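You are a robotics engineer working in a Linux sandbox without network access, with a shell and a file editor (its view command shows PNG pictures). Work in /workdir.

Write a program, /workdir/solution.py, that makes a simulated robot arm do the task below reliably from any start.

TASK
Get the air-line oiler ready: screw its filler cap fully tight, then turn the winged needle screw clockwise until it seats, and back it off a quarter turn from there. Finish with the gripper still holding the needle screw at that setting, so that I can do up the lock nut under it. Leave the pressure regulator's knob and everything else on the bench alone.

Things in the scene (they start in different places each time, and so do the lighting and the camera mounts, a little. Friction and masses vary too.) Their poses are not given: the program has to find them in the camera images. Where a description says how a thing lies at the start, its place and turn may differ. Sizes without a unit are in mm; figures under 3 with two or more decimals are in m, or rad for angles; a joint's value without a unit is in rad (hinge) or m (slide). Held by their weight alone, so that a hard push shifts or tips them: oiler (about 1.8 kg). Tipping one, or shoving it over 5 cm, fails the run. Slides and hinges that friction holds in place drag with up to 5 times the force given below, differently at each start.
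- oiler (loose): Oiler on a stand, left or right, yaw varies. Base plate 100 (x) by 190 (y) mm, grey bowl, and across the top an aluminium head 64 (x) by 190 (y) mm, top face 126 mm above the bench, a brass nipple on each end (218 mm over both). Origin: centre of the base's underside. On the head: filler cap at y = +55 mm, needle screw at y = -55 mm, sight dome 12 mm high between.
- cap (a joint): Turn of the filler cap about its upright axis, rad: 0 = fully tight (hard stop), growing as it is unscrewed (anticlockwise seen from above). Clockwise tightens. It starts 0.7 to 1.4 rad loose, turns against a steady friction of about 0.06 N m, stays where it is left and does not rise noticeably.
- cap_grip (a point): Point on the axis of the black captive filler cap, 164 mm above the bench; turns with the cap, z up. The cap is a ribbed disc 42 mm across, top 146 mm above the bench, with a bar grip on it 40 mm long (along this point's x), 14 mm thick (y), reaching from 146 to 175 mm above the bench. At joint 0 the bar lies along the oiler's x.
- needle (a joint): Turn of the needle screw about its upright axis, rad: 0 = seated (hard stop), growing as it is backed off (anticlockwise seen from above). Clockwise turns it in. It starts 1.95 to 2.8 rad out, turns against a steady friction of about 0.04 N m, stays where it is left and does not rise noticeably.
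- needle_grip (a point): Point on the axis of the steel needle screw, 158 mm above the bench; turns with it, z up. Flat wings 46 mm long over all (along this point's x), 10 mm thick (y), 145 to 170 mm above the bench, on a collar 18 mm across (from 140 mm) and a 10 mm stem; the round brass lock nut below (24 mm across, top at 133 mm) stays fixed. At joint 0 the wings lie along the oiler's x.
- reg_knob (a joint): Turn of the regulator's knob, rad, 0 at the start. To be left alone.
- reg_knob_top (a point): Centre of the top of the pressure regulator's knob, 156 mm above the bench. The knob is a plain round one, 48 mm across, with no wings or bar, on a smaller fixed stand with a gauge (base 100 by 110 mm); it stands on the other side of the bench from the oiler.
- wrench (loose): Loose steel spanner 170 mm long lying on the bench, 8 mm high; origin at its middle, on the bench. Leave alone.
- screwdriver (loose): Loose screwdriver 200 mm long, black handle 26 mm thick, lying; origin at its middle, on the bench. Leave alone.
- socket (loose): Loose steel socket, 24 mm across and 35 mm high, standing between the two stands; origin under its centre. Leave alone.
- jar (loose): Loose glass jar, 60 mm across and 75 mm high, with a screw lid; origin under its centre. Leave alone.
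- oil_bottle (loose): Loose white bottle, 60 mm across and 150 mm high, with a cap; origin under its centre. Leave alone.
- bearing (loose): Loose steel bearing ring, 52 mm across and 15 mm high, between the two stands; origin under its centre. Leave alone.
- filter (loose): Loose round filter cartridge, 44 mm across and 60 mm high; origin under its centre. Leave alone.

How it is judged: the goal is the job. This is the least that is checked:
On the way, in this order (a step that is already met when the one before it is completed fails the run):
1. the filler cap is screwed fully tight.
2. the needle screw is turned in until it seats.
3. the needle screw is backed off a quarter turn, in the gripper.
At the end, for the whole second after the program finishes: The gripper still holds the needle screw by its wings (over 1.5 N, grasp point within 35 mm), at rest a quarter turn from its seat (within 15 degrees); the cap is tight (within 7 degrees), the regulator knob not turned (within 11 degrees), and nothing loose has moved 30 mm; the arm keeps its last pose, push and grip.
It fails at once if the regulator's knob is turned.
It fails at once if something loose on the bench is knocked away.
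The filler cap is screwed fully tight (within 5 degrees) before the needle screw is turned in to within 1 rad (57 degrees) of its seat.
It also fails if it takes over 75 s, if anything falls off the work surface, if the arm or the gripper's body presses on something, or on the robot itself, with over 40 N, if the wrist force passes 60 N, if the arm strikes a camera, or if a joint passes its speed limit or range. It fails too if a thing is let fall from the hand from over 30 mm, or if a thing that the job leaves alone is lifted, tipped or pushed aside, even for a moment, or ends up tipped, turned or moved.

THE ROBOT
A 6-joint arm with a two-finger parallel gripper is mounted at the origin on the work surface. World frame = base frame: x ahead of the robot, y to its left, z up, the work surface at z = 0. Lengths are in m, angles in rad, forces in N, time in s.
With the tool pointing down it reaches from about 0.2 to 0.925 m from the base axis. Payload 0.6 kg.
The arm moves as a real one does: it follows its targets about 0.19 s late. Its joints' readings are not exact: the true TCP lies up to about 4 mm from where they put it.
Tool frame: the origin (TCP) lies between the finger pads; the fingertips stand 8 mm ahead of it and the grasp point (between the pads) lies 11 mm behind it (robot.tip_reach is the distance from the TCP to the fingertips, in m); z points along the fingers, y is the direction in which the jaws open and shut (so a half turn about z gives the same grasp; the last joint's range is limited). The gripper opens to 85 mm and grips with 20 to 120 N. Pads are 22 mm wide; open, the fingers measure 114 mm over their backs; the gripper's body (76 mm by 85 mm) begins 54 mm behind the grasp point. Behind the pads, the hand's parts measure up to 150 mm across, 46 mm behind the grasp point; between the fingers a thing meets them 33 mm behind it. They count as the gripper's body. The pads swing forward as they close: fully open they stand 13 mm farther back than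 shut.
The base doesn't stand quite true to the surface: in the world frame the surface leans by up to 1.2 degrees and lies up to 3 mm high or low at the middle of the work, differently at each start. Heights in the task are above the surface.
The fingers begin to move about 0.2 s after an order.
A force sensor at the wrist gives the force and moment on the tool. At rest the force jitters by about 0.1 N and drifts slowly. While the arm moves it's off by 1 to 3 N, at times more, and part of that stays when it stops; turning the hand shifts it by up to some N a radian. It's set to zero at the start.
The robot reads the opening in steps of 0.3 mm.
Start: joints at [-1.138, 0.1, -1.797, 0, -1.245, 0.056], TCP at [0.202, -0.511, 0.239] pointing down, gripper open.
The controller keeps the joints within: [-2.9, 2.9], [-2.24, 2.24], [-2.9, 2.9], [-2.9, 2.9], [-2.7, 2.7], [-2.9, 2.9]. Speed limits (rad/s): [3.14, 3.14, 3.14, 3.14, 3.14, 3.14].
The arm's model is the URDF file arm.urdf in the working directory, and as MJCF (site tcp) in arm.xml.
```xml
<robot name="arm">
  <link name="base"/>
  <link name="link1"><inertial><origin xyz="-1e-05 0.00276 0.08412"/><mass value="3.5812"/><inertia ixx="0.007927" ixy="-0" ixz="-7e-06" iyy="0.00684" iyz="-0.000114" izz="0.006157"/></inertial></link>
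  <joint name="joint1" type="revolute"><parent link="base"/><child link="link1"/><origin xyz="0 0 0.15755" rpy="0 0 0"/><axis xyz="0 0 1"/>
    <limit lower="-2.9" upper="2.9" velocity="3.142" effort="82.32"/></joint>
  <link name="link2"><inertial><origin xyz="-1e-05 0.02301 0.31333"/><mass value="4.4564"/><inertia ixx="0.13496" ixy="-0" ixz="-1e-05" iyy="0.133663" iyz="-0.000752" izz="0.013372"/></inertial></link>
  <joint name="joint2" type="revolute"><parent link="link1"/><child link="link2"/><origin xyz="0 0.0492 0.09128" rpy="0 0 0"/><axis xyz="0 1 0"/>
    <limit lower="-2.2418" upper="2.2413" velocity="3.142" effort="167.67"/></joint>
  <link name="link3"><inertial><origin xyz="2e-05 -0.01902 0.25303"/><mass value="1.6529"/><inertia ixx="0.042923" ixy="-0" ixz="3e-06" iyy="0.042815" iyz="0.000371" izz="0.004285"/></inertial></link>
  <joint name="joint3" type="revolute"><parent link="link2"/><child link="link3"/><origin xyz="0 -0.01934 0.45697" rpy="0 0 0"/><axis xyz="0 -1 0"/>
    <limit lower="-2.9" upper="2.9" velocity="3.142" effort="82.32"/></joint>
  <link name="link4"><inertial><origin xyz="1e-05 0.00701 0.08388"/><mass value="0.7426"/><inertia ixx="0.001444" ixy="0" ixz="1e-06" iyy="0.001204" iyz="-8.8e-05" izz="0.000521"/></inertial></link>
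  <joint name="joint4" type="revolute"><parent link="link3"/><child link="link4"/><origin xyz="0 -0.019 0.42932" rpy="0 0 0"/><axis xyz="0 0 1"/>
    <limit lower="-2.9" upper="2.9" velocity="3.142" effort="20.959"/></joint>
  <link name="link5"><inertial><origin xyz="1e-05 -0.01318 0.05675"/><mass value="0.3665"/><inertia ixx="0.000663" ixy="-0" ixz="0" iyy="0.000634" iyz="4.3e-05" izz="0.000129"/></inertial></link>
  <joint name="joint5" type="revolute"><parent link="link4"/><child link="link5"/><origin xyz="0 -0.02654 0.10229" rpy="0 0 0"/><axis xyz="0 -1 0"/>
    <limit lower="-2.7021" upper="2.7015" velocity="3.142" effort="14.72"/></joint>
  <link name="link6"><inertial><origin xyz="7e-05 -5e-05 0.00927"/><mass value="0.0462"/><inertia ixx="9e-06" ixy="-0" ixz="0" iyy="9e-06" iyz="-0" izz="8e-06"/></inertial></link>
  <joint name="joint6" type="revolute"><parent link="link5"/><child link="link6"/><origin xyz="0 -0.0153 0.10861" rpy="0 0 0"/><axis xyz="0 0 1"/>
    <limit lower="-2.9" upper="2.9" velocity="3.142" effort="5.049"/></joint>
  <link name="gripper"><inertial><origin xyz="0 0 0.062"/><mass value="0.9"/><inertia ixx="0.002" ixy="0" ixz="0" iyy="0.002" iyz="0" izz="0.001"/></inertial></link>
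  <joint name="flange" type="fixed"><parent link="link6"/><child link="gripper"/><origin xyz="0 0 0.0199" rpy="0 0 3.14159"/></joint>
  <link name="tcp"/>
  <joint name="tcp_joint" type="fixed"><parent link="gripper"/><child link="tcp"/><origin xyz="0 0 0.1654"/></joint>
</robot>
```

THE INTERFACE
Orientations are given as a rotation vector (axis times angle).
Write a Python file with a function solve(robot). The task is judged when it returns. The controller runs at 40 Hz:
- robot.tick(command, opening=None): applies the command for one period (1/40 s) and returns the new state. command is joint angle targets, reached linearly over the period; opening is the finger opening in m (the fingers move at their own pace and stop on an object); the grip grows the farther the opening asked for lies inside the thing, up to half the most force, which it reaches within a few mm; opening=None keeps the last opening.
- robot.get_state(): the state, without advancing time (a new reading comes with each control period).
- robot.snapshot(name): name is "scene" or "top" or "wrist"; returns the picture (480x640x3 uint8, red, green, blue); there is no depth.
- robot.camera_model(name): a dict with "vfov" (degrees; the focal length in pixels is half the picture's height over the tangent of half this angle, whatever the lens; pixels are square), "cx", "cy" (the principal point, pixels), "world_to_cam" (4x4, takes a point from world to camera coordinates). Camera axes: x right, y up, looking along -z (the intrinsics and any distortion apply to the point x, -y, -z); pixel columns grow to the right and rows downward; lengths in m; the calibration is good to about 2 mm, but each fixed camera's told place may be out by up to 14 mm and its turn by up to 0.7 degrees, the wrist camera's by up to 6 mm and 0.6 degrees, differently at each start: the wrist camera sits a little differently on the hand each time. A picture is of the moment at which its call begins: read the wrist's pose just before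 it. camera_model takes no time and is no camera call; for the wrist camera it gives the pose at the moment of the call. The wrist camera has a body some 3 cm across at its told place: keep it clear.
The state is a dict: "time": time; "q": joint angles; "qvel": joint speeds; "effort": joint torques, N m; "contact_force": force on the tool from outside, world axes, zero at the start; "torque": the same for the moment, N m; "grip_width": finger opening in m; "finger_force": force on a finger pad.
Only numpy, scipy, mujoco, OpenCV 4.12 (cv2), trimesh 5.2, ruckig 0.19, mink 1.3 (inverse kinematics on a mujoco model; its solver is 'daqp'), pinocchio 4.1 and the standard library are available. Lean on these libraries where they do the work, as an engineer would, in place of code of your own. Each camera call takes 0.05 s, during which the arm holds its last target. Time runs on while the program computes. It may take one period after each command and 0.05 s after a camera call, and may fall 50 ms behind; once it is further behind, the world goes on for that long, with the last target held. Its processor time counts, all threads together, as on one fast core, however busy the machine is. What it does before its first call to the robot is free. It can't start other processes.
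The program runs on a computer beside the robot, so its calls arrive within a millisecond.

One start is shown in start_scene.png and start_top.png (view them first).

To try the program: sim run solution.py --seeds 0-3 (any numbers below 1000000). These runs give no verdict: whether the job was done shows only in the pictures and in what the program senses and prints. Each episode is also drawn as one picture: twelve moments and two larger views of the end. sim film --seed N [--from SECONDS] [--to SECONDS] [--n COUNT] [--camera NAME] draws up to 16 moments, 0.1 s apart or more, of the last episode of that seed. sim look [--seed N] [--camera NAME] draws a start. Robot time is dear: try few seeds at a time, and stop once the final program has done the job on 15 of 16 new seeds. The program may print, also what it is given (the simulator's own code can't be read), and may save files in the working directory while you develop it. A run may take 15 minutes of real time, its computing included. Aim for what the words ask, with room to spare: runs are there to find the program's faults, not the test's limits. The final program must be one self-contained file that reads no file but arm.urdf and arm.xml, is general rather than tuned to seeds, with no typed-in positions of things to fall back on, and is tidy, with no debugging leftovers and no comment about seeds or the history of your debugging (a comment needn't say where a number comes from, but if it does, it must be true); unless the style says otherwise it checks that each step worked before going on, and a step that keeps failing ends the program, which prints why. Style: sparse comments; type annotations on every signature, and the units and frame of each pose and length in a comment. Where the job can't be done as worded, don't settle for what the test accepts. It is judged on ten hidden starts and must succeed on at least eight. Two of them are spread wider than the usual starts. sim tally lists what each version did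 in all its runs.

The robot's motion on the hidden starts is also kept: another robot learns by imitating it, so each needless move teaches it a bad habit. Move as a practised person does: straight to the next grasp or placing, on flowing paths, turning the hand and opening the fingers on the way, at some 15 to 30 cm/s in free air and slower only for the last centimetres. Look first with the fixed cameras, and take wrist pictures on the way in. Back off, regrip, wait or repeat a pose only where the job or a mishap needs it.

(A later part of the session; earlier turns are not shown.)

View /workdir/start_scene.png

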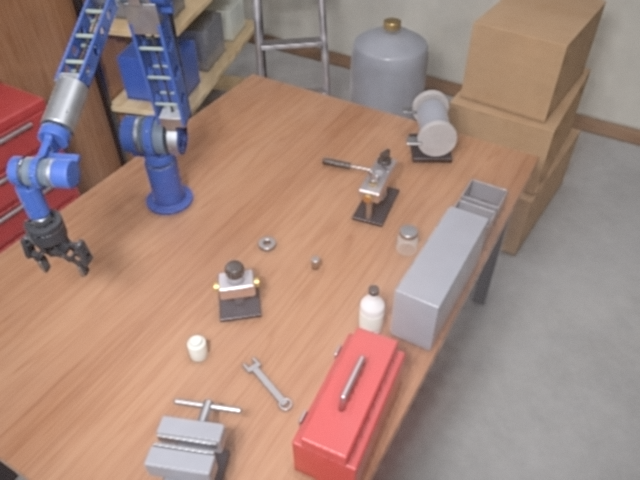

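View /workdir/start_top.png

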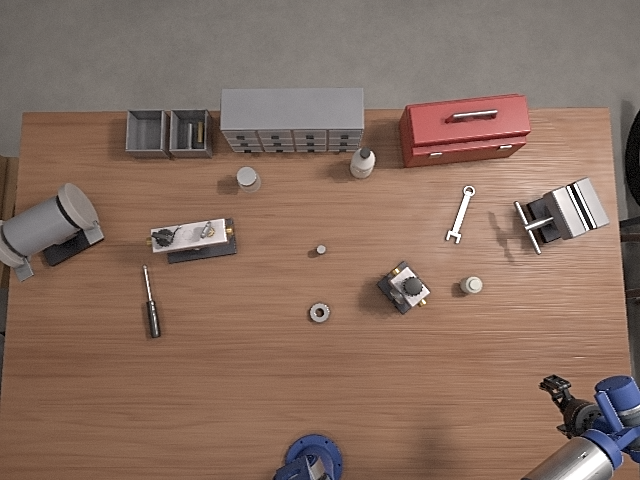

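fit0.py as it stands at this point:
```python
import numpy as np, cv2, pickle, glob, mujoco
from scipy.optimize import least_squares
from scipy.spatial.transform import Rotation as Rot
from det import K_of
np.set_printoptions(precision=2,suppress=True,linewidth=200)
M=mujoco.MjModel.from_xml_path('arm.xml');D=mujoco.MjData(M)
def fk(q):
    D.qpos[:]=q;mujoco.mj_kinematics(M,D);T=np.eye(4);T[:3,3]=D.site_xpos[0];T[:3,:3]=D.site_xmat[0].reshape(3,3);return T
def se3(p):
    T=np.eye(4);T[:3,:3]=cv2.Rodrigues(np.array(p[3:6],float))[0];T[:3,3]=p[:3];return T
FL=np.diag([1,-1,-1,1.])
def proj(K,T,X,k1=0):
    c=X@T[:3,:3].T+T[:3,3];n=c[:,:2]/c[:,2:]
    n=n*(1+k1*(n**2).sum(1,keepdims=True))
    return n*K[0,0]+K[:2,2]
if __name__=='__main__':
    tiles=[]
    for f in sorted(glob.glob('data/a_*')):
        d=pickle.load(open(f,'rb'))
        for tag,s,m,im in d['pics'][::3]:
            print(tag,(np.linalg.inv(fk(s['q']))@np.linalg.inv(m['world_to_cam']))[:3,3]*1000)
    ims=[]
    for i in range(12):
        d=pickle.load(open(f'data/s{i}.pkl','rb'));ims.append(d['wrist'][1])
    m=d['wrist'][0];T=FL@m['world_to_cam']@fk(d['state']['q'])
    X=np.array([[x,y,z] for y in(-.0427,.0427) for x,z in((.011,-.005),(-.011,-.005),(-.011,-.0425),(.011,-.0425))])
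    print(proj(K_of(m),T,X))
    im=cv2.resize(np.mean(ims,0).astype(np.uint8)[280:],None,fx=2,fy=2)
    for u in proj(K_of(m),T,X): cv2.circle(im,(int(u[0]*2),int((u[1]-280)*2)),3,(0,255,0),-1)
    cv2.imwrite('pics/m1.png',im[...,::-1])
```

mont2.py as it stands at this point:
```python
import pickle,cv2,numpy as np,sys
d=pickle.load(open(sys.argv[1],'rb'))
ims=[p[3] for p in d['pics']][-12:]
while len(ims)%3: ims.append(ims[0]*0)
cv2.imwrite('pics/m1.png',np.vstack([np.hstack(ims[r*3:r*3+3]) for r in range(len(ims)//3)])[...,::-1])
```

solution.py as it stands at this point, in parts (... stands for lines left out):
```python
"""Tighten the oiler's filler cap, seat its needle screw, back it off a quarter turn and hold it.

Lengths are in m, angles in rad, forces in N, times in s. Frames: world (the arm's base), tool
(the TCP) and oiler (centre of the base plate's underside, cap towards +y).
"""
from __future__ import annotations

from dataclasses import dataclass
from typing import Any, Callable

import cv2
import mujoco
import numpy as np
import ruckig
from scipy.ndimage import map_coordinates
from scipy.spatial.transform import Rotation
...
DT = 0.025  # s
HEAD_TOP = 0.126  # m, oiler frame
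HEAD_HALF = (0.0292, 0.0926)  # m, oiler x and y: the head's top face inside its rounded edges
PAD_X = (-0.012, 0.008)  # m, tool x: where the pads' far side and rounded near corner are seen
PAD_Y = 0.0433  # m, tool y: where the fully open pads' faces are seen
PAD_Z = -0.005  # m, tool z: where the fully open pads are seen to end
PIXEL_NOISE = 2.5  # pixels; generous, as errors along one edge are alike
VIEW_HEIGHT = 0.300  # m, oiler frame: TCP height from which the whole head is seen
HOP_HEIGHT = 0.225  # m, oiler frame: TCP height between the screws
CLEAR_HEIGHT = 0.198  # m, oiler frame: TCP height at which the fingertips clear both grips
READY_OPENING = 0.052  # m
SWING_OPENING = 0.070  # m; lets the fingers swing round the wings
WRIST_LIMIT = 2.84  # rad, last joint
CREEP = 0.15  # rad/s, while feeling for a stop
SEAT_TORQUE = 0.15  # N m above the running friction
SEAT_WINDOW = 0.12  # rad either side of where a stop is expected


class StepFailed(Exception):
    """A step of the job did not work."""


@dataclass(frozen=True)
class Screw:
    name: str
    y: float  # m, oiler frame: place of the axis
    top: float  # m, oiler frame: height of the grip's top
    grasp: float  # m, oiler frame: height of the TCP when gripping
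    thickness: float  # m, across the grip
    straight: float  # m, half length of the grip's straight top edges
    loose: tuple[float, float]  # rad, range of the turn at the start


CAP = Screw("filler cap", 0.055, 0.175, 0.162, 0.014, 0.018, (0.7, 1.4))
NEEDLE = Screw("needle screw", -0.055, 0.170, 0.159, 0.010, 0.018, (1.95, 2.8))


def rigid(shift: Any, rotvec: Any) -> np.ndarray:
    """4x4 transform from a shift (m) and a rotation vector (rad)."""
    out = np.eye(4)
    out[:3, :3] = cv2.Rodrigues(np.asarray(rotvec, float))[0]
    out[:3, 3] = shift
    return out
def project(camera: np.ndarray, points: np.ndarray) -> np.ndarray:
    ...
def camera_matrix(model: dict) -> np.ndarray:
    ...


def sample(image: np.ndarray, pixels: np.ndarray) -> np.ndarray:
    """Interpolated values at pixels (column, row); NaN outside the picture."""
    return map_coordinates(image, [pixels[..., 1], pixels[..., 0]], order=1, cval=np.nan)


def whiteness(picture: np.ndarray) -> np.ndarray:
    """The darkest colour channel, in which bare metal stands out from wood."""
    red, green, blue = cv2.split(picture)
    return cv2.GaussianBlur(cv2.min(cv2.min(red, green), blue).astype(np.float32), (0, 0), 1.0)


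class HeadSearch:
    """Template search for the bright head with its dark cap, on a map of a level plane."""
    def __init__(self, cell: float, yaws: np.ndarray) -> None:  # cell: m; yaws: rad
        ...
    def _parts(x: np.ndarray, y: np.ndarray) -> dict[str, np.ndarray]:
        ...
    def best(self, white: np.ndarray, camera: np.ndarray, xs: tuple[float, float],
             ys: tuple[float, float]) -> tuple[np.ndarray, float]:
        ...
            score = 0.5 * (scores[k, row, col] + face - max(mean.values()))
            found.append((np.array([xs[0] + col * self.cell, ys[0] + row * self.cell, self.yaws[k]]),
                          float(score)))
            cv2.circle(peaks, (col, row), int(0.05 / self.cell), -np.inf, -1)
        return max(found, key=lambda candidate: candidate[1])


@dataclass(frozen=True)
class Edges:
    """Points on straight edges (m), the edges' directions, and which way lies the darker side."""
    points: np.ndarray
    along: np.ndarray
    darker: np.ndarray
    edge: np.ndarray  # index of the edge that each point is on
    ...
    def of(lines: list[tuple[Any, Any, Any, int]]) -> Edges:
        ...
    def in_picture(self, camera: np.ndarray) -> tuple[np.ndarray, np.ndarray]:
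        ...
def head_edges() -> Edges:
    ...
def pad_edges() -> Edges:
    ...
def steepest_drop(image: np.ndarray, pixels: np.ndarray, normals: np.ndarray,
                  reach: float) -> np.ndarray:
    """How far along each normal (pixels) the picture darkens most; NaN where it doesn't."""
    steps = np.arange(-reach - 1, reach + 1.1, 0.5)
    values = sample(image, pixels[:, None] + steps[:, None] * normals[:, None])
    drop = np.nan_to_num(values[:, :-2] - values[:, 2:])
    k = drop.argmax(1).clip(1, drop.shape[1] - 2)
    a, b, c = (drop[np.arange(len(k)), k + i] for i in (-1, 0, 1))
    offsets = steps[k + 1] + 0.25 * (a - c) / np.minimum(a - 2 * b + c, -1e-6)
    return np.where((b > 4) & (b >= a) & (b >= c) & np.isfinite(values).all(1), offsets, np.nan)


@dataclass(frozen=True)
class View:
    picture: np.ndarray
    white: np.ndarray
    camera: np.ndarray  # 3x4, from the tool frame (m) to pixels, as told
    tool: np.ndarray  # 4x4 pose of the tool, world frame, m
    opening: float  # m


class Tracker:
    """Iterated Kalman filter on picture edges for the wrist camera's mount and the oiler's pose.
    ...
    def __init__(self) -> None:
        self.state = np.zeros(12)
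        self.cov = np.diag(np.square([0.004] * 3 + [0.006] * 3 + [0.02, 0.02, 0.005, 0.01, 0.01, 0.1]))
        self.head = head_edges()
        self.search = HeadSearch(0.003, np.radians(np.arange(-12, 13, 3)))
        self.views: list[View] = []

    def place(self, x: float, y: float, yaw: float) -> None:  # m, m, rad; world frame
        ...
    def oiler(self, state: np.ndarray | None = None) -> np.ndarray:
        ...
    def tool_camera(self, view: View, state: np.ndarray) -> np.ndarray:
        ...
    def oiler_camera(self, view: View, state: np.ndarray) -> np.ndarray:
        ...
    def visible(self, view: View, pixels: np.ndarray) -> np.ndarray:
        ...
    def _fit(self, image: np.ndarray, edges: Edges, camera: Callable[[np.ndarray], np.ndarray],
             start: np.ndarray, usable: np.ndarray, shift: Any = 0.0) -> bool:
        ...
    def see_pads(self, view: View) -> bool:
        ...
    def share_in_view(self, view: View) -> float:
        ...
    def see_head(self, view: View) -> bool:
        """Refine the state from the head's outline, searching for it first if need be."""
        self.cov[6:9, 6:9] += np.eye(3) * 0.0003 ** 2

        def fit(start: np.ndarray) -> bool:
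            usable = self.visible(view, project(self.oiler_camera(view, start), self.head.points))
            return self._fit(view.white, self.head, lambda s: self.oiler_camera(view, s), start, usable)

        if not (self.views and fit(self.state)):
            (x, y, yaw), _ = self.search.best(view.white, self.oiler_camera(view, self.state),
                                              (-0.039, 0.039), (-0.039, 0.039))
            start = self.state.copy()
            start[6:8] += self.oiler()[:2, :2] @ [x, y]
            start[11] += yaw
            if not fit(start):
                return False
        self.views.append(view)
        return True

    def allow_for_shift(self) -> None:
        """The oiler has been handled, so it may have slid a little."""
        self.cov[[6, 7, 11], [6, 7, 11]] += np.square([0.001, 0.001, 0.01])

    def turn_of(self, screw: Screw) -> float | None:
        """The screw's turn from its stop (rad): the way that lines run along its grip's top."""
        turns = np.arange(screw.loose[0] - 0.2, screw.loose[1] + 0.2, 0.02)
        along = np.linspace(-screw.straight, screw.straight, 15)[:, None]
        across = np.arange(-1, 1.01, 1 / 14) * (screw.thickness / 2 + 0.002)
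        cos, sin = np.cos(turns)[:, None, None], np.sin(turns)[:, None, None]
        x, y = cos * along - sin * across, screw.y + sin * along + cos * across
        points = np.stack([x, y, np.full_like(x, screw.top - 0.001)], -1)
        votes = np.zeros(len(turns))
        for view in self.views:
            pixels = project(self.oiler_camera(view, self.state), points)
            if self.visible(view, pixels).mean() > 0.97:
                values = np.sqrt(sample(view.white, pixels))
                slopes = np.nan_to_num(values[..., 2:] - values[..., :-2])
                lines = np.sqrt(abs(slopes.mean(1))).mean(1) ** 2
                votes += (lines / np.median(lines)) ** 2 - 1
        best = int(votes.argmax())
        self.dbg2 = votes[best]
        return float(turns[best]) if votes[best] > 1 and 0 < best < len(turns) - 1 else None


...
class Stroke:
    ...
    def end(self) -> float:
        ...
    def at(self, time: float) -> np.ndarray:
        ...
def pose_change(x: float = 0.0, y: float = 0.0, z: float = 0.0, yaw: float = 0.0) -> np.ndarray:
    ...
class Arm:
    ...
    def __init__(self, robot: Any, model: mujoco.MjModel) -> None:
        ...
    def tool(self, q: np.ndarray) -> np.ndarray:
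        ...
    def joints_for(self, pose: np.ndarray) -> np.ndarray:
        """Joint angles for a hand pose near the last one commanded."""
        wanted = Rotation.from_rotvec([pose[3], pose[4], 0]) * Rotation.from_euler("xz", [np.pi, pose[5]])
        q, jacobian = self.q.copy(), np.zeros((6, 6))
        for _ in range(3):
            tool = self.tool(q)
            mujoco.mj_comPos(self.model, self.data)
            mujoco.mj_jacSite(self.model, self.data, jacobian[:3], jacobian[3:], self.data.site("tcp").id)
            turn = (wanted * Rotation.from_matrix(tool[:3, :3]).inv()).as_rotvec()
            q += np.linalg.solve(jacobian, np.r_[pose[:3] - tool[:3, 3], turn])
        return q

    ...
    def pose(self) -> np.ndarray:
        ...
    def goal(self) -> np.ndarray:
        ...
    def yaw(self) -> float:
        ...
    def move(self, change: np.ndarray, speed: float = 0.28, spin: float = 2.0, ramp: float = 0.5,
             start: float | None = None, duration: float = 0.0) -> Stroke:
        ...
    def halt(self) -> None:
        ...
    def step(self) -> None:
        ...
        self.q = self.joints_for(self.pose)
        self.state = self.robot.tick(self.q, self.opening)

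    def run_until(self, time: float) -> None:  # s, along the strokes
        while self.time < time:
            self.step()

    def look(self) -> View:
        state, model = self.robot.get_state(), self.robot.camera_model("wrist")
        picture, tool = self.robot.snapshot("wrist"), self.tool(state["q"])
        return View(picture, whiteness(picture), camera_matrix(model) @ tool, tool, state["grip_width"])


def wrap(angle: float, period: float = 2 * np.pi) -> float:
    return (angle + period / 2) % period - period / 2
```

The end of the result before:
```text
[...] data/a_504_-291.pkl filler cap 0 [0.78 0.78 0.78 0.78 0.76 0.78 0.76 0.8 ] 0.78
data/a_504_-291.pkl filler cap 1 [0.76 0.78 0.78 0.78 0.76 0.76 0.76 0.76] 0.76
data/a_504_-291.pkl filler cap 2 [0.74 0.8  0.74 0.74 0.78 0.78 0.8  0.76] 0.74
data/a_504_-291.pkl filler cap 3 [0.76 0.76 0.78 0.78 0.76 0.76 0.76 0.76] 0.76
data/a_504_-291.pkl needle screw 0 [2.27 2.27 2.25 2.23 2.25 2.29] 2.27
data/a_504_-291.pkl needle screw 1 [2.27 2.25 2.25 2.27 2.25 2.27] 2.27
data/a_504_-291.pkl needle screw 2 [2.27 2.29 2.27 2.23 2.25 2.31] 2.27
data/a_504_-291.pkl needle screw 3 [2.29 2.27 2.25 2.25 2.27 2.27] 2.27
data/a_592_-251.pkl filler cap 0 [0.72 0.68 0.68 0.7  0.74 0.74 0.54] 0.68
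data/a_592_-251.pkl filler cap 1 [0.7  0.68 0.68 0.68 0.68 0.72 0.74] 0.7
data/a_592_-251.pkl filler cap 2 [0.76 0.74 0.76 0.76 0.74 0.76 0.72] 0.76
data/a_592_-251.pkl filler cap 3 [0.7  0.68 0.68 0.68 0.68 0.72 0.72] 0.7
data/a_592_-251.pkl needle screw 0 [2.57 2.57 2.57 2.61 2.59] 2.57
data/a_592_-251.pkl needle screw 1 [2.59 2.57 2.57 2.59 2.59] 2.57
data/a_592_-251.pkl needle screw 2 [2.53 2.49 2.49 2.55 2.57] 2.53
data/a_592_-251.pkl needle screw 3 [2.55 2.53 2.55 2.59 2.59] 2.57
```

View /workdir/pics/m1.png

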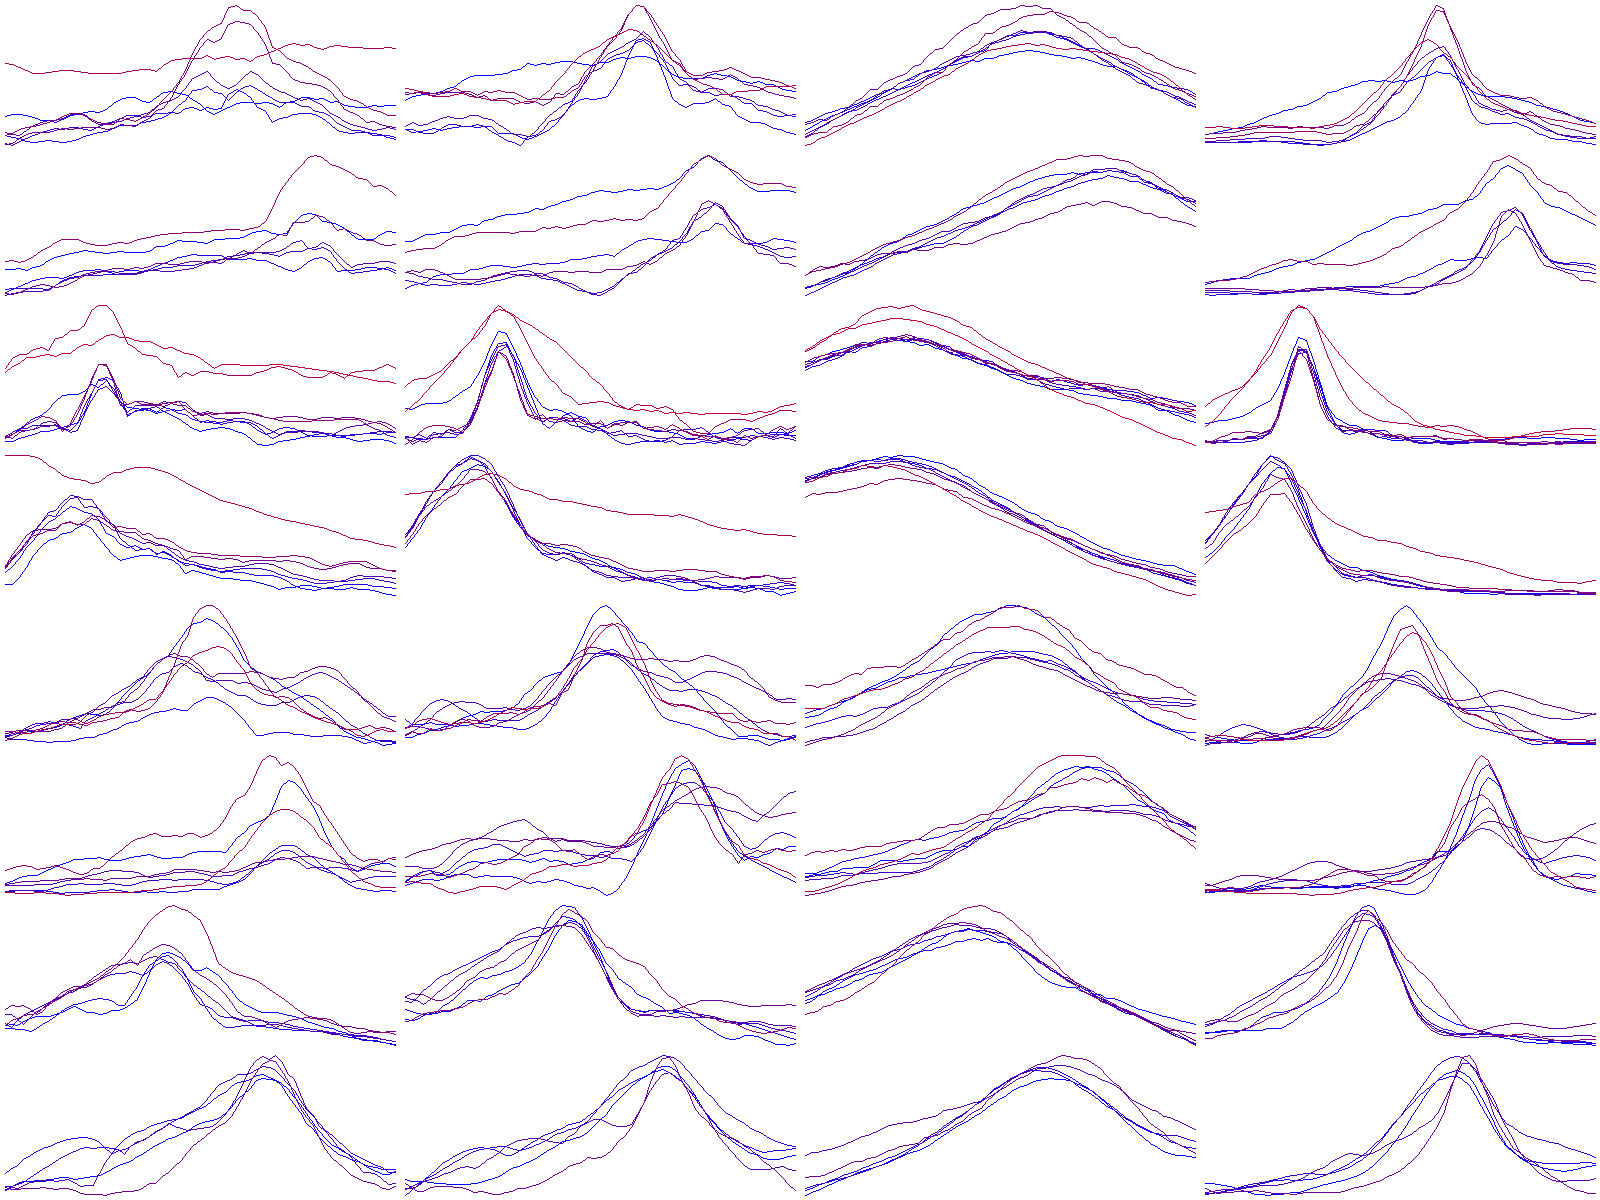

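```bash
cd /workdir; python - <<'E'
a=open('solution.py').read()
i=a.index('    def turn_of');j=a.index('@dataclass(frozen=True)\nclass Stroke')
a=a[:i]+'''    def _vote(self, view: View, screw: Screw) -> None:
        """Score each turn of the screw by how well the picture's lines run along its grip."""
        along = np.linspace(-screw.straight, screw.straight, 15)[:, None]
        across = np.linspace(-1, 1, 29) * (screw.thickness / 2 + 0.002)
        cos, sin = np.cos(screw.turns)[:, None, None], np.sin(screw.turns)[:, None, None]
        x, y = cos * along - sin * across, screw.y + sin * along + cos * across
        points = np.stack([x, y, np.full_like(x, screw.top - 0.001)], -1)
        pixels = project(self.oiler_camera(view, self.state), points)
        if self.visible(view, pixels).mean() > 0.97:
            lengthwise, crosswise = np.nan_to_num(np.gradient(np.sqrt(sample(view.white, pixels)),
                                                              axis=(1, 2)))
            lines = crosswise / np.sqrt(crosswise ** 2 + 0.25 * lengthwise ** 2 + 0.05 ** 2)
            self.votes[screw] += (lines.mean(1) ** 2).mean(1)

    def turn_of(self, screw: Screw) -> float | None:
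        """The screw's turn from its stop (rad), if the pictures so far show it."""
        votes = self.votes[screw]
        best = int(votes.argmax())
        clear = 0 < best < len(votes) - 1 and votes[best] > 2 * votes.min()
        return float(screw.turns[best]) if clear else None


'''+a[j:]
a=a.replace('''        self.views: list[View] = []
''','''        self.sightings = 0
        self.votes = {screw: np.zeros(len(screw.turns)) for screw in (CAP, NEEDLE)}
''').replace('if not (self.views and fit','if not (self.sightings and fit').replace('''        self.views.append(view)
''','''        self.sightings += 1
        for screw in self.votes:
            self._vote(view, screw)
''').replace('''range of the turn at the start
''','''range of the turn at the start

    @property
    def turns(self) -> np.ndarray:
        """The turns (rad) to look for."""
        return np.arange(self.loose[0] - 0.25, self.loose[1] + 0.25, 0.02)
''')
a=a.replace('''        """Joint angles for a hand pose near the last one commanded."""''','''        """Joint angles for a hand pose, on the branch of the last ones commanded."""''')
a=a.replace('''        q, jacobian = self.q.copy(), np.zeros((6, 6))
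        for _ in range(3):
''','''        q, jacobian = self.q.copy(), np.zeros((6, 6))
        q[0] = np.arctan2(pose[1], pose[0])
        q[5] = q[0] - pose[5]
        for _ in range(5):
''')
a=a.replace('''    def look(self) -> View:
        state, model = self.robot.get_state(), self.robot.camera_model("wrist")
        picture, tool = self.robot.snapshot("wrist"), self.tool(state["q"])
        return View(picture, whiteness(picture), camera_matrix(model) @ tool, tool, state["grip_width"])
''','''    def viewpoint(self) -> View:
        """Where the wrist camera is now, without a picture."""
        state, model = self.robot.get_state(), self.robot.camera_model("wrist")
        tool = self.tool(state["q"])
        return View(camera_matrix(model) @ tool, tool, state["grip_width"])

    def look(self) -> View:
        view = self.viewpoint()
        picture = self.robot.snapshot("wrist")
        return replace(view, picture=picture, white=whiteness(picture))
''').replace('''    picture: np.ndarray
    white: np.ndarray
''','').replace('''    opening: float  # m

''','''    opening: float  # m
    picture: np.ndarray | None = None
    white: np.ndarray | None = None

''').replace('import dataclass','import dataclass, replace')
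a+='''

class Job:
    def __init__(self, robot: Any) -> None:
        self.survey = HeadSearch(0.006, np.radians(np.arange(-180, 180, 9)))
        self.tracker = Tracker()
        self.arm = Arm(robot, mujoco.MjModel.from_xml_path("arm.xml"))
        self.half_turns = 0  # between the hand's yaw and the grip's direction
        self.rest = np.zeros(4)  # the wrist sensor's force (N) and upright moment (N m) before gripping

    def run(self) -> None:
        self.find_oiler()
        self.take(CAP, VIEW_HEIGHT)
        self.turn_to_stop(CAP)
        self.let_go(CAP, READY_OPENING)
        self.take(NEEDLE, HOP_HEIGHT)
        self.back_off(self.turn_to_stop(NEEDLE))

    def find_oiler(self) -> None:
        robot = self.arm.robot
        if not any(self.tracker.see_pads(self.arm.look()) for _ in range(3)):
            raise StepFailed("the wrist camera can't make out the finger pads")
        for _ in range(3):
            place, score = self.survey.best(whiteness(robot.snapshot("top")),
                                            camera_matrix(robot.camera_model("top")),
                                            (0.25, 0.85), (-0.6, 0.6))
            if score > 0.2:
                self.tracker.place(*place)
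                self.arm.state = robot.get_state()
                return
        raise StepFailed("the oiler is not in the top camera's picture")

    def stop_yaw(self) -> float:
        """The hand's yaw (rad, world frame) at which the held screw should meet its stop."""
        return float(self.tracker.state[11] + self.half_turns * np.pi)

    def grasp(self, screw: Screw) -> np.ndarray:
        """The hand pose (m and rad, world frame) that grips the screw, as far as is known."""
        turn = self.tracker.turn_of(screw) or np.mean(screw.loose)
        place = self.tracker.oiler() @ [0, screw.y, screw.grasp, 1]
        return np.r_[place[:3], self.tracker.state[9:11], self.stop_yaw() + turn]

    def plan_wrist(self, screw: Screw) -> None:
        """Choose the way round to grip that leaves the last joint room for the whole turn."""
        self.half_turns = 0
        grasp = self.grasp(screw)
        first = self.arm.joints_for(grasp)[5]
        turn = self.tracker.turn_of(screw) or screw.loose[1]
        last = first + grasp[5] - self.stop_yaw() + SEAT_WINDOW

        def cost(k: int) -> float:
            start, end = last - SEAT_WINDOW - turn - k * np.pi, last - k * np.pi
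            # An even number of half turns at the cap faces the camera along the head.
            return (1000 * (abs(start) > WRIST_LIMIT) + 100 * (end > WRIST_LIMIT)
                    + 10 * (screw is CAP and k % 2) + abs(start - self.arm.q[5]))

        self.half_turns = min(range(-3, 4), key=cost)

    def take(self, screw: Screw, height: float) -> None:  # height: m, oiler frame
        self.plan_wrist(screw)
        self.reach(screw, height)
        self.grip(screw)

    def reach(self, screw: Screw, height: float) -> None:
        """Arc over to the screw by way of the height (m, oiler frame), steering by wrist pictures."""
        arm, tracker = self.arm, self.tracker
        target = self.grasp(screw)
        rise = arm.move(pose_change(z=target[2] + height - screw.grasp - arm.goal[2]), speed=0.2, ramp=0.3)
        across = (target - arm.goal) * [1, 1, 0, 1, 1, 1]
        travel = arm.move(across, start=arm.time + (0.2 if screw is NEEDLE else 0.0))
        down = arm.move(pose_change(z=CLEAR_HEIGHT - height), speed=0.15, ramp=0.4,
                        start=max(rise.end, travel.end - 0.4))
        arm.opening = READY_OPENING
        before, next_picture = tracker.sightings, arm.time + 0.5
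        while arm.time < down.end - 0.3:
            arm.step()
            if arm.time > next_picture and tracker.share_in_view(arm.viewpoint()) > (0.5 if tracker.sightings else 0.7):
                next_picture = arm.time + 0.3
                if tracker.see_head(arm.look()):
                    change, target = self.grasp(screw) - target, self.grasp(screw)
                    arm.move(change, speed=0.1, spin=1.0, duration=0.5)
        if tracker.sightings == before or tracker.turn_of(screw) is None:
            raise StepFailed(f"the wrist camera can't make out the {screw.name}")
        last = arm.move(pose_change(z=screw.grasp - CLEAR_HEIGHT), speed=0.07, ramp=0.3)
        arm.run_until(last.end)

    def load(self) -> np.ndarray:
        """Force (N) and upright moment (N m) on the hand, world axes, since it was last free."""
        return np.r_[self.arm.state["contact_force"], self.arm.state["torque"][2]] - self.rest

    def grip(self, screw: Screw) -> None:
        arm = self.arm
        arm.opening = screw.thickness - 0.005
        free, end = [], arm.time + 1.0
        while arm.time < end:
            arm.step()
            if arm.state["grip_width"] > screw.thickness + 0.008:
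                free.append(self.load())
        self.rest += np.mean(free[-5:], axis=0)

    def turn_to_stop(self, screw: Screw) -> float:
        arm = self.arm
        quick = arm.move(pose_change(yaw=self.stop_yaw() + SEAT_WINDOW - arm.goal[5]), spin=1.3, ramp=0.4)
        slow = arm.move(pose_change(yaw=-2 * SEAT_WINDOW), spin=CREEP, ramp=0.2, start=quick.end - 0.25)
        running = []
        while arm.time < slow.end + 0.4:
            arm.step()
            torque = self.load()[3]
            if arm.yaw > self.stop_yaw() + SEAT_WINDOW:
                running.append(torque)
            elif torque > np.median(running) + SEAT_TORQUE:
                arm.halt()
                arm.origin[5] = arm.yaw
                print(screw.name, arm.yaw - self.stop_yaw(), np.median(running))
                seat = arm.yaw
                arm.run_until(arm.time + 0.3)
                return seat
        raise StepFailed(f"the {screw.name} met no stop")

    def let_go(self, screw: Screw, opening: float) -> None:
        arm = self.arm
        arm.opening = opening
        end = arm.time + 1.5
        while arm.state["grip_width"] < screw.thickness + 0.006:
            if arm.time > end:
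                raise StepFailed("the fingers did not open")
            arm.step()
        self.tracker.allow_for_shift()

    def back_off(self, seat: float) -> None:
        arm = self.arm
        arm.run_until(arm.move(pose_change(yaw=seat + np.pi / 2 - arm.goal[5]), spin=1.3, ramp=0.4).end + 0.6)


def solve(robot: Any) -> None:
    try:
        Job(robot).run()
    except StepFailed as failure:
        print(f"Stopped: {failure}.")
'''
open('solution.py','w').write(a)
E
cat > mkdbg.py <<'E'
import sys
a=open('solution.py').read()
for r in sys.argv[1:]:
    o,n=r.split('=>');assert o in a,o;a=a.replace(o,n)
a+='''
import pickle as _pk
_solve=solve
class _R:
    def __init__(s,r): s.r=r;s.log=[];s.pics=[];s.ev=[];s.tip_reach=r.tip_reach;s.job=None
    def get_state(s): return s.r.get_state()
    def camera_model(s,n): return s.r.camera_model(n)
    def snapshot(s,n):
        st=s.r.get_state();m=s.r.camera_model(n);im=s.r.snapshot(n);s.pics.append((n,st,m,im));return im
    def tick(s,q,o=None):
        st=s.r.tick(q,o);s.log.append((np.array(q),o,st,s.job.arm.pose,s.job.load()));return st
def _wrap(cls,name,R):
    f=getattr(cls,name)
    def g(self,*a,**k):
        t=R.r.get_state()['time'];R.job=self if cls is Job else R.job
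        out=f(self,*a,**k);tr=R.job.tracker
        R.ev.append((name,t,R.r.get_state()['time'],out,tr.state.copy(),getattr(tr,'dbg',None),tr.turn_of(CAP),tr.turn_of(NEEDLE),R.job.stop_yaw()));return out
    setattr(cls,name,g)
def solve(robot):
    R=_R(robot)
    for n in('find_oiler','reach','grip','turn_to_stop','let_go','back_off'):_wrap(Job,n,R)
    _wrap(Tracker,'see_head',R)
    try:_solve(R)
    finally:
        h=int(R.pics[1][3].sum());print('LOG',h)
        _pk.dump(dict(log=R.log,pics=R.pics,ev=R.ev),open(f'/workdir/data/r_{h}.pkl','wb'))
'''
open('dbg.py','w').write(a)
E
cat > go.sh <<'E'
s=$1; shift; python mkdbg.py "$@" && sim run dbg.py --seeds $s | tee run.log
python - <<'P'
import re,os
t=open('run.log').read()
for b in re.split(r'^seed ',t,flags=re.M)[1:]:
    m=re.search(r'LOG (\d+)',b)
    if m: os.replace(f'data/r_{m[1]}.pkl',f'data/run{int(re.match(r"[0-9]+",b)[0])}.pkl')
P
E
cat > show.py <<'E'
import pickle,sys,numpy as np,cv2
from fit0 import fk
np.set_printoptions(precision=2,suppress=True,linewidth=220)
U=np.array([1e3]*3+[57.3]*3+[1e3]*3+[57.3]*3)
def panel(t,Y,title,lim=None,W=900,H=170):
    im=np.full((H,W,3),255,np.uint8);Y=np.array(Y).reshape(len(t),-1);lo,hi=lim or (Y.min(),Y.max()+1e-9)
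    X=(t-t[0])/(t[-1]-t[0])*(W-10)+5;f=lambda y:H-5-(y-lo)/(hi-lo)*(H-10)
    for s in range(int(t[0])+1,int(t[-1])+1):
        x=int(np.interp(s,t,X));cv2.line(im,(x,0),(x,H),(225,)*3);cv2.putText(im,str(s),(x,H-3),0,.35,(0,0,0))
    cv2.line(im,(0,int(f(0))),(W,int(f(0))),(180,)*3)
    for y,c in zip(Y.T,[(0,0,255),(0,150,0),(255,0,0),(0,0,0)]):cv2.polylines(im,[np.c_[X,f(y)].astype(np.int32)],False,c,1,cv2.LINE_AA)
    cv2.putText(im,f'{title} [{lo:.3g},{hi:.3g}]',(5,14),0,.45,(0,0,0));cv2.line(im,(0,H-1),(W,H-1),(0,0,0));return im
cols=[]
for s in sys.argv[1:]:
    d=pickle.load(open(f'data/run{s}.pkl','rb'));print('seed',s)
    for e in d['ev']: print(' ',e[0],round(e[1],2),round(e[2],2),e[3],*((e[4]*U,np.array(e[5]),np.array([e[6] or 0,e[7] or 0])) if e[0]=='see_head' else ()))
    L=d['log'];t=np.array([l[2]['time'] for l in L]);g=lambda k:np.array([l[2][k] for l in L]);T=np.array([fk(q) for q in g('q')]);P=T[:,:3,3];ld=np.array([l[4] for l in L]);cp=np.array([l[3] for l in L])
    v=np.linalg.norm(np.gradient(P,t,axis=0),axis=1);k=t>[e for e in d['ev'] if e[0]=='reach'][0][2]
    cols.append(np.vstack([panel(t,np.c_[v,P[:,2],g('qvel')[:,5]/10],f'seed {s} speed,z,q6vel/10'),panel(t,ld[:,:3],'force'),panel(t,ld[:,3],'Tz'),panel(t,g('torque')[:,:2],'Txy'),panel(t,np.c_[g('grip_width')*1e3,g('finger_force')],'width,ff'),panel(t,g('q')[:,5],'q6')]))
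cv2.imwrite('pics/m1.png',np.hstack(cols))
E
bash go.sh 0-1; python show.py 0 1
```

View /workdir/pics/m1.png

```text
seed 0: ran (19.81 s, 0.06 s of it while the program computed)
  peaks (forces smoothed over 0.04 s; joint_speed as a share of its limit): {'wrist_N': 8.44, 'joint_speed': 0.67}
  printed:
    filler cap -0.009565327052795697 0.1465272162071717
    needle screw -0.01649913982541651 0.21484429625571677
    LOG 109908347
seed 1: ran (8.62 s)
  peaks (forces smoothed over 0.04 s; joint_speed as a share of its limit): {'wrist_N': 6.96, 'joint_speed': 0.38}
  printed:
    Stopped: the filler cap met no stop.
    LOG 111010759
seed 0 drawn, picture: /workdir/pics/film_18_0.png
seed 1 drawn, picture: /workdir/pics/film_18_1.png
2 run
seed 0
  find_oiler 0.0 0.16 None
  see_head 3.18 3.18 True [  4.87  -2.09   1.53  -0.21   0.11   0.28 459.57 254.27   6.61  -0.03   0.06  -7.38] [70.   73.    4.    0.39] [0.   2.62]
  see_head 3.51 3.51 True [  4.91  -1.85   1.46  -0.2    0.13   0.4  460.02 253.91   6.17   0.34   0.13  -7.65] [86.   88.    4.    0.62] [1.35 2.64]
  see_head 3.83 3.83 True [  4.9   -1.83   1.41  -0.23   0.15   0.45 460.3  253.55   6.16   0.63   0.09  -7.81] [65.   73.    4.    0.31] [1.33 2.64]
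  see_head 4.16 4.16 True [  4.78  -2.08   1.33  -0.33   0.22   0.44 460.87 253.14   6.25   0.77   0.05  -7.86] [54.   63.    3.    0.47] [1.35 2.64]
  reach 0.16 5.01 None
  grip 5.01 6.01 None
  turn_to_stop 6.01 8.56 -0.14676635538615823
  let_go 8.56 8.83 None
  see_head 9.38 9.38 True [  4.79  -1.97   1.26  -0.28   0.23   0.44 460.48 253.54   6.41   0.8    0.03  -8.05] [42.   48.    3.    0.33] [1.33 2.64]
  see_head 9.68 9.68 True [  4.68  -2.11   1.26  -0.34   0.26   0.43 460.19 253.78   6.26   0.79   0.12  -8.17] [60.   66.    3.    0.37] [1.33 2.64]
  see_head 9.98 9.98 True [  4.73  -2.2    1.41  -0.41   0.22   0.46 459.75 253.69   6.28   0.75   0.22  -8.26] [62.   67.    3.    0.37] [1.33 2.64]
  see_head 10.28 10.28 True [  4.82  -2.16   1.52  -0.42   0.17   0.48 459.45 253.53   6.08   0.8    0.19  -8.29] [65.   84.    4.    0.64] [1.33 2.64]
  see_head 10.58 10.58 True [  4.82  -2.2    1.59  -0.44   0.16   0.49 459.31 253.34   6.     0.75   0.08  -8.29] [62.   73.    4.    0.77] [1.33 2.64]
  reach 8.83 11.66 None
  grip 11.66 12.66 None
  turn_to_stop 12.66 16.28 -0.16123585621392061
  back_off 16.28 18.51 None
seed 1
  find_oiler 0.0 0.1 None
  see_head 1.85 1.85 True [   4.05    3.72    0.59   -0.14    0.08    0.1   601.84 -263.89   -0.19    0.02   -0.     41.43] [53.   56.    3.    0.15] [0 0]
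  see_head 2.17 2.17 True [   4.15    3.5     0.74   -0.21    0.02    0.06  601.67 -264.1     0.22   -0.01   -0.03   41.59] [65.   66.    3.    0.31] [0.71 0.  ]
  see_head 2.5 2.5 True [   4.28    3.53    0.84   -0.21   -0.04    0.08  601.53 -264.45    0.25   -0.     -0.04   41.59] [61.   64.    3.    0.26] [0.71 0.  ]
  reach 0.1 3.5 None
  grip 3.5 4.5 None
```

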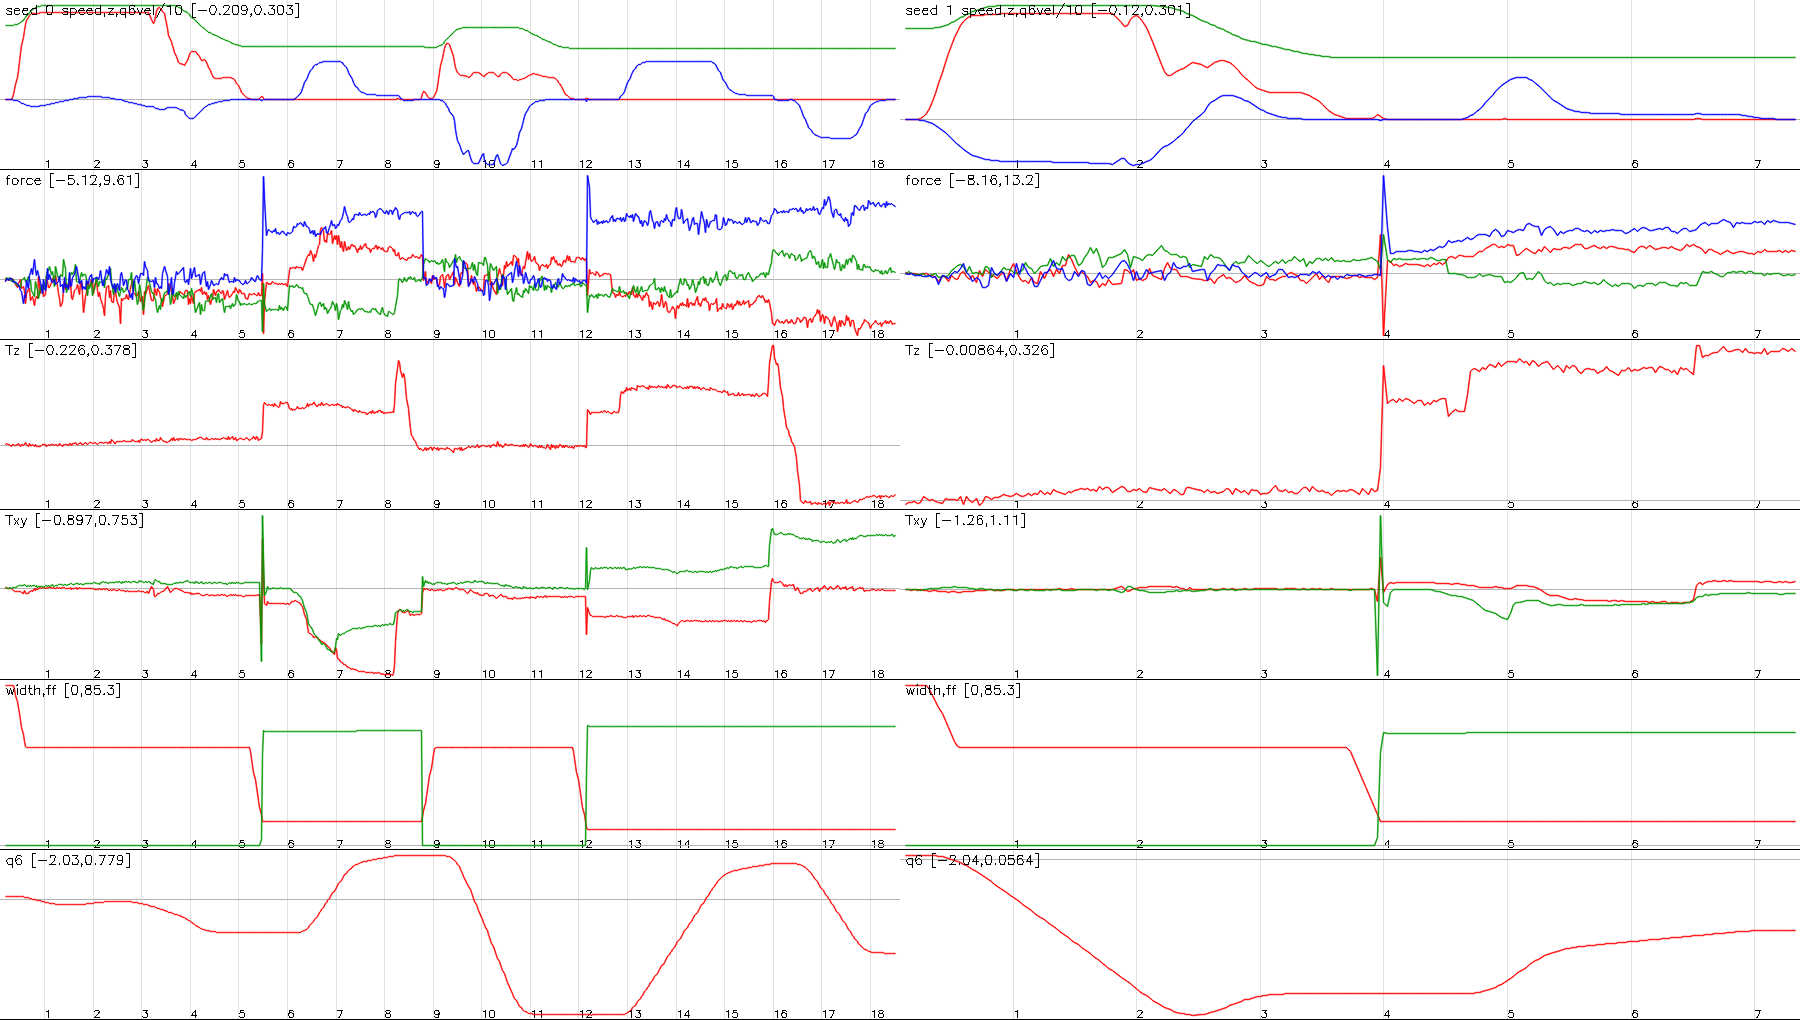

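View /workdir/pics/film_18_0.png

```bash
cd /workdir; sim film --seed 1 --from 4.4 --to 7.6 --n 6 --camera wrist
```

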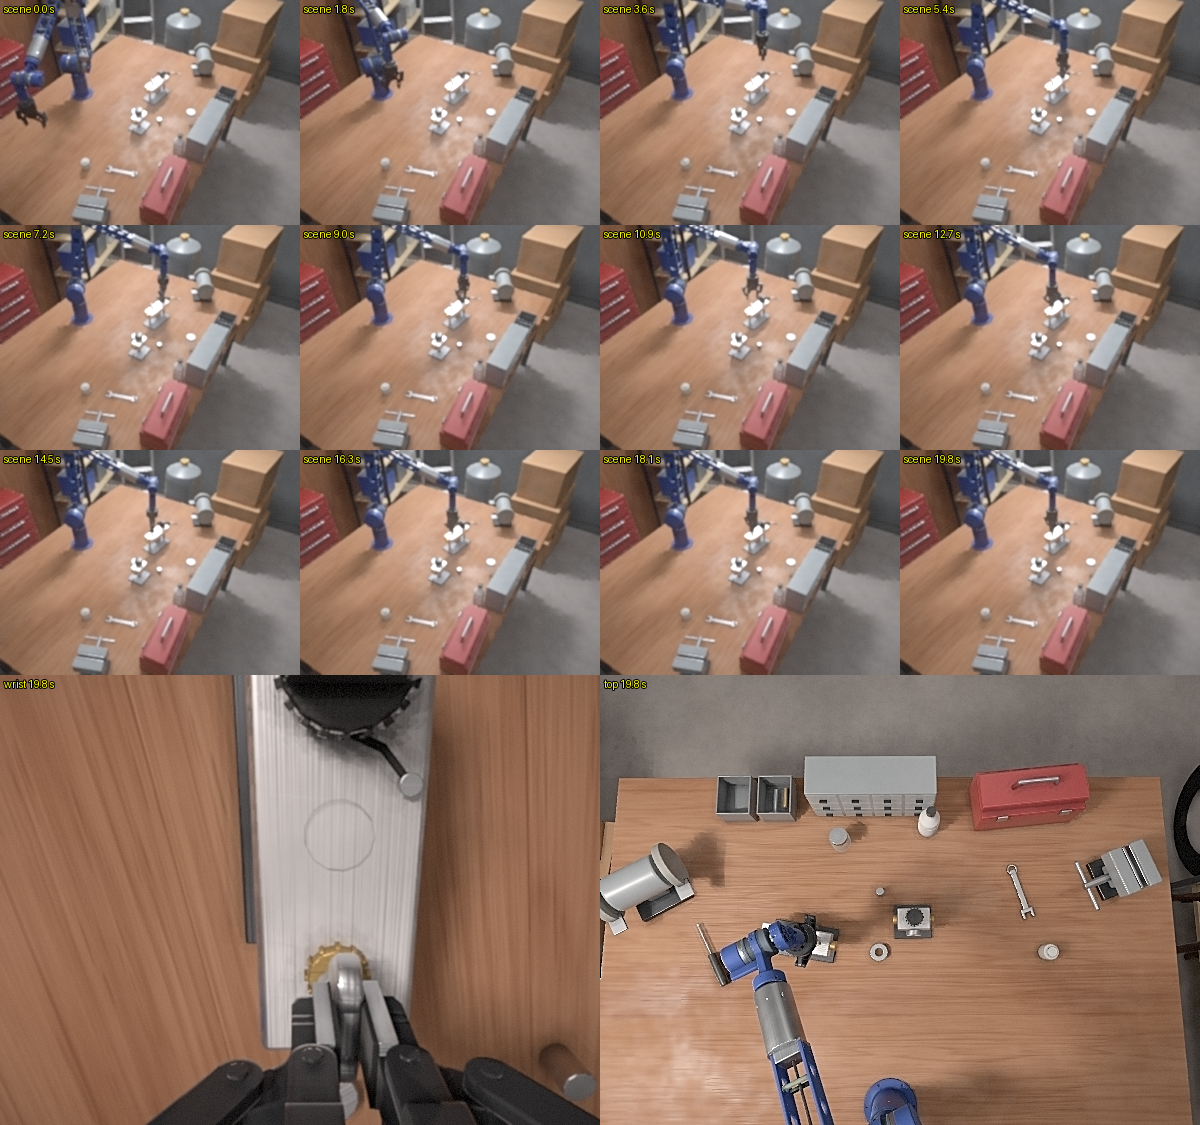

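```text
picture: /workdir/pics/part_0_1.png
```

View /workdir/pics/part_0_1.png

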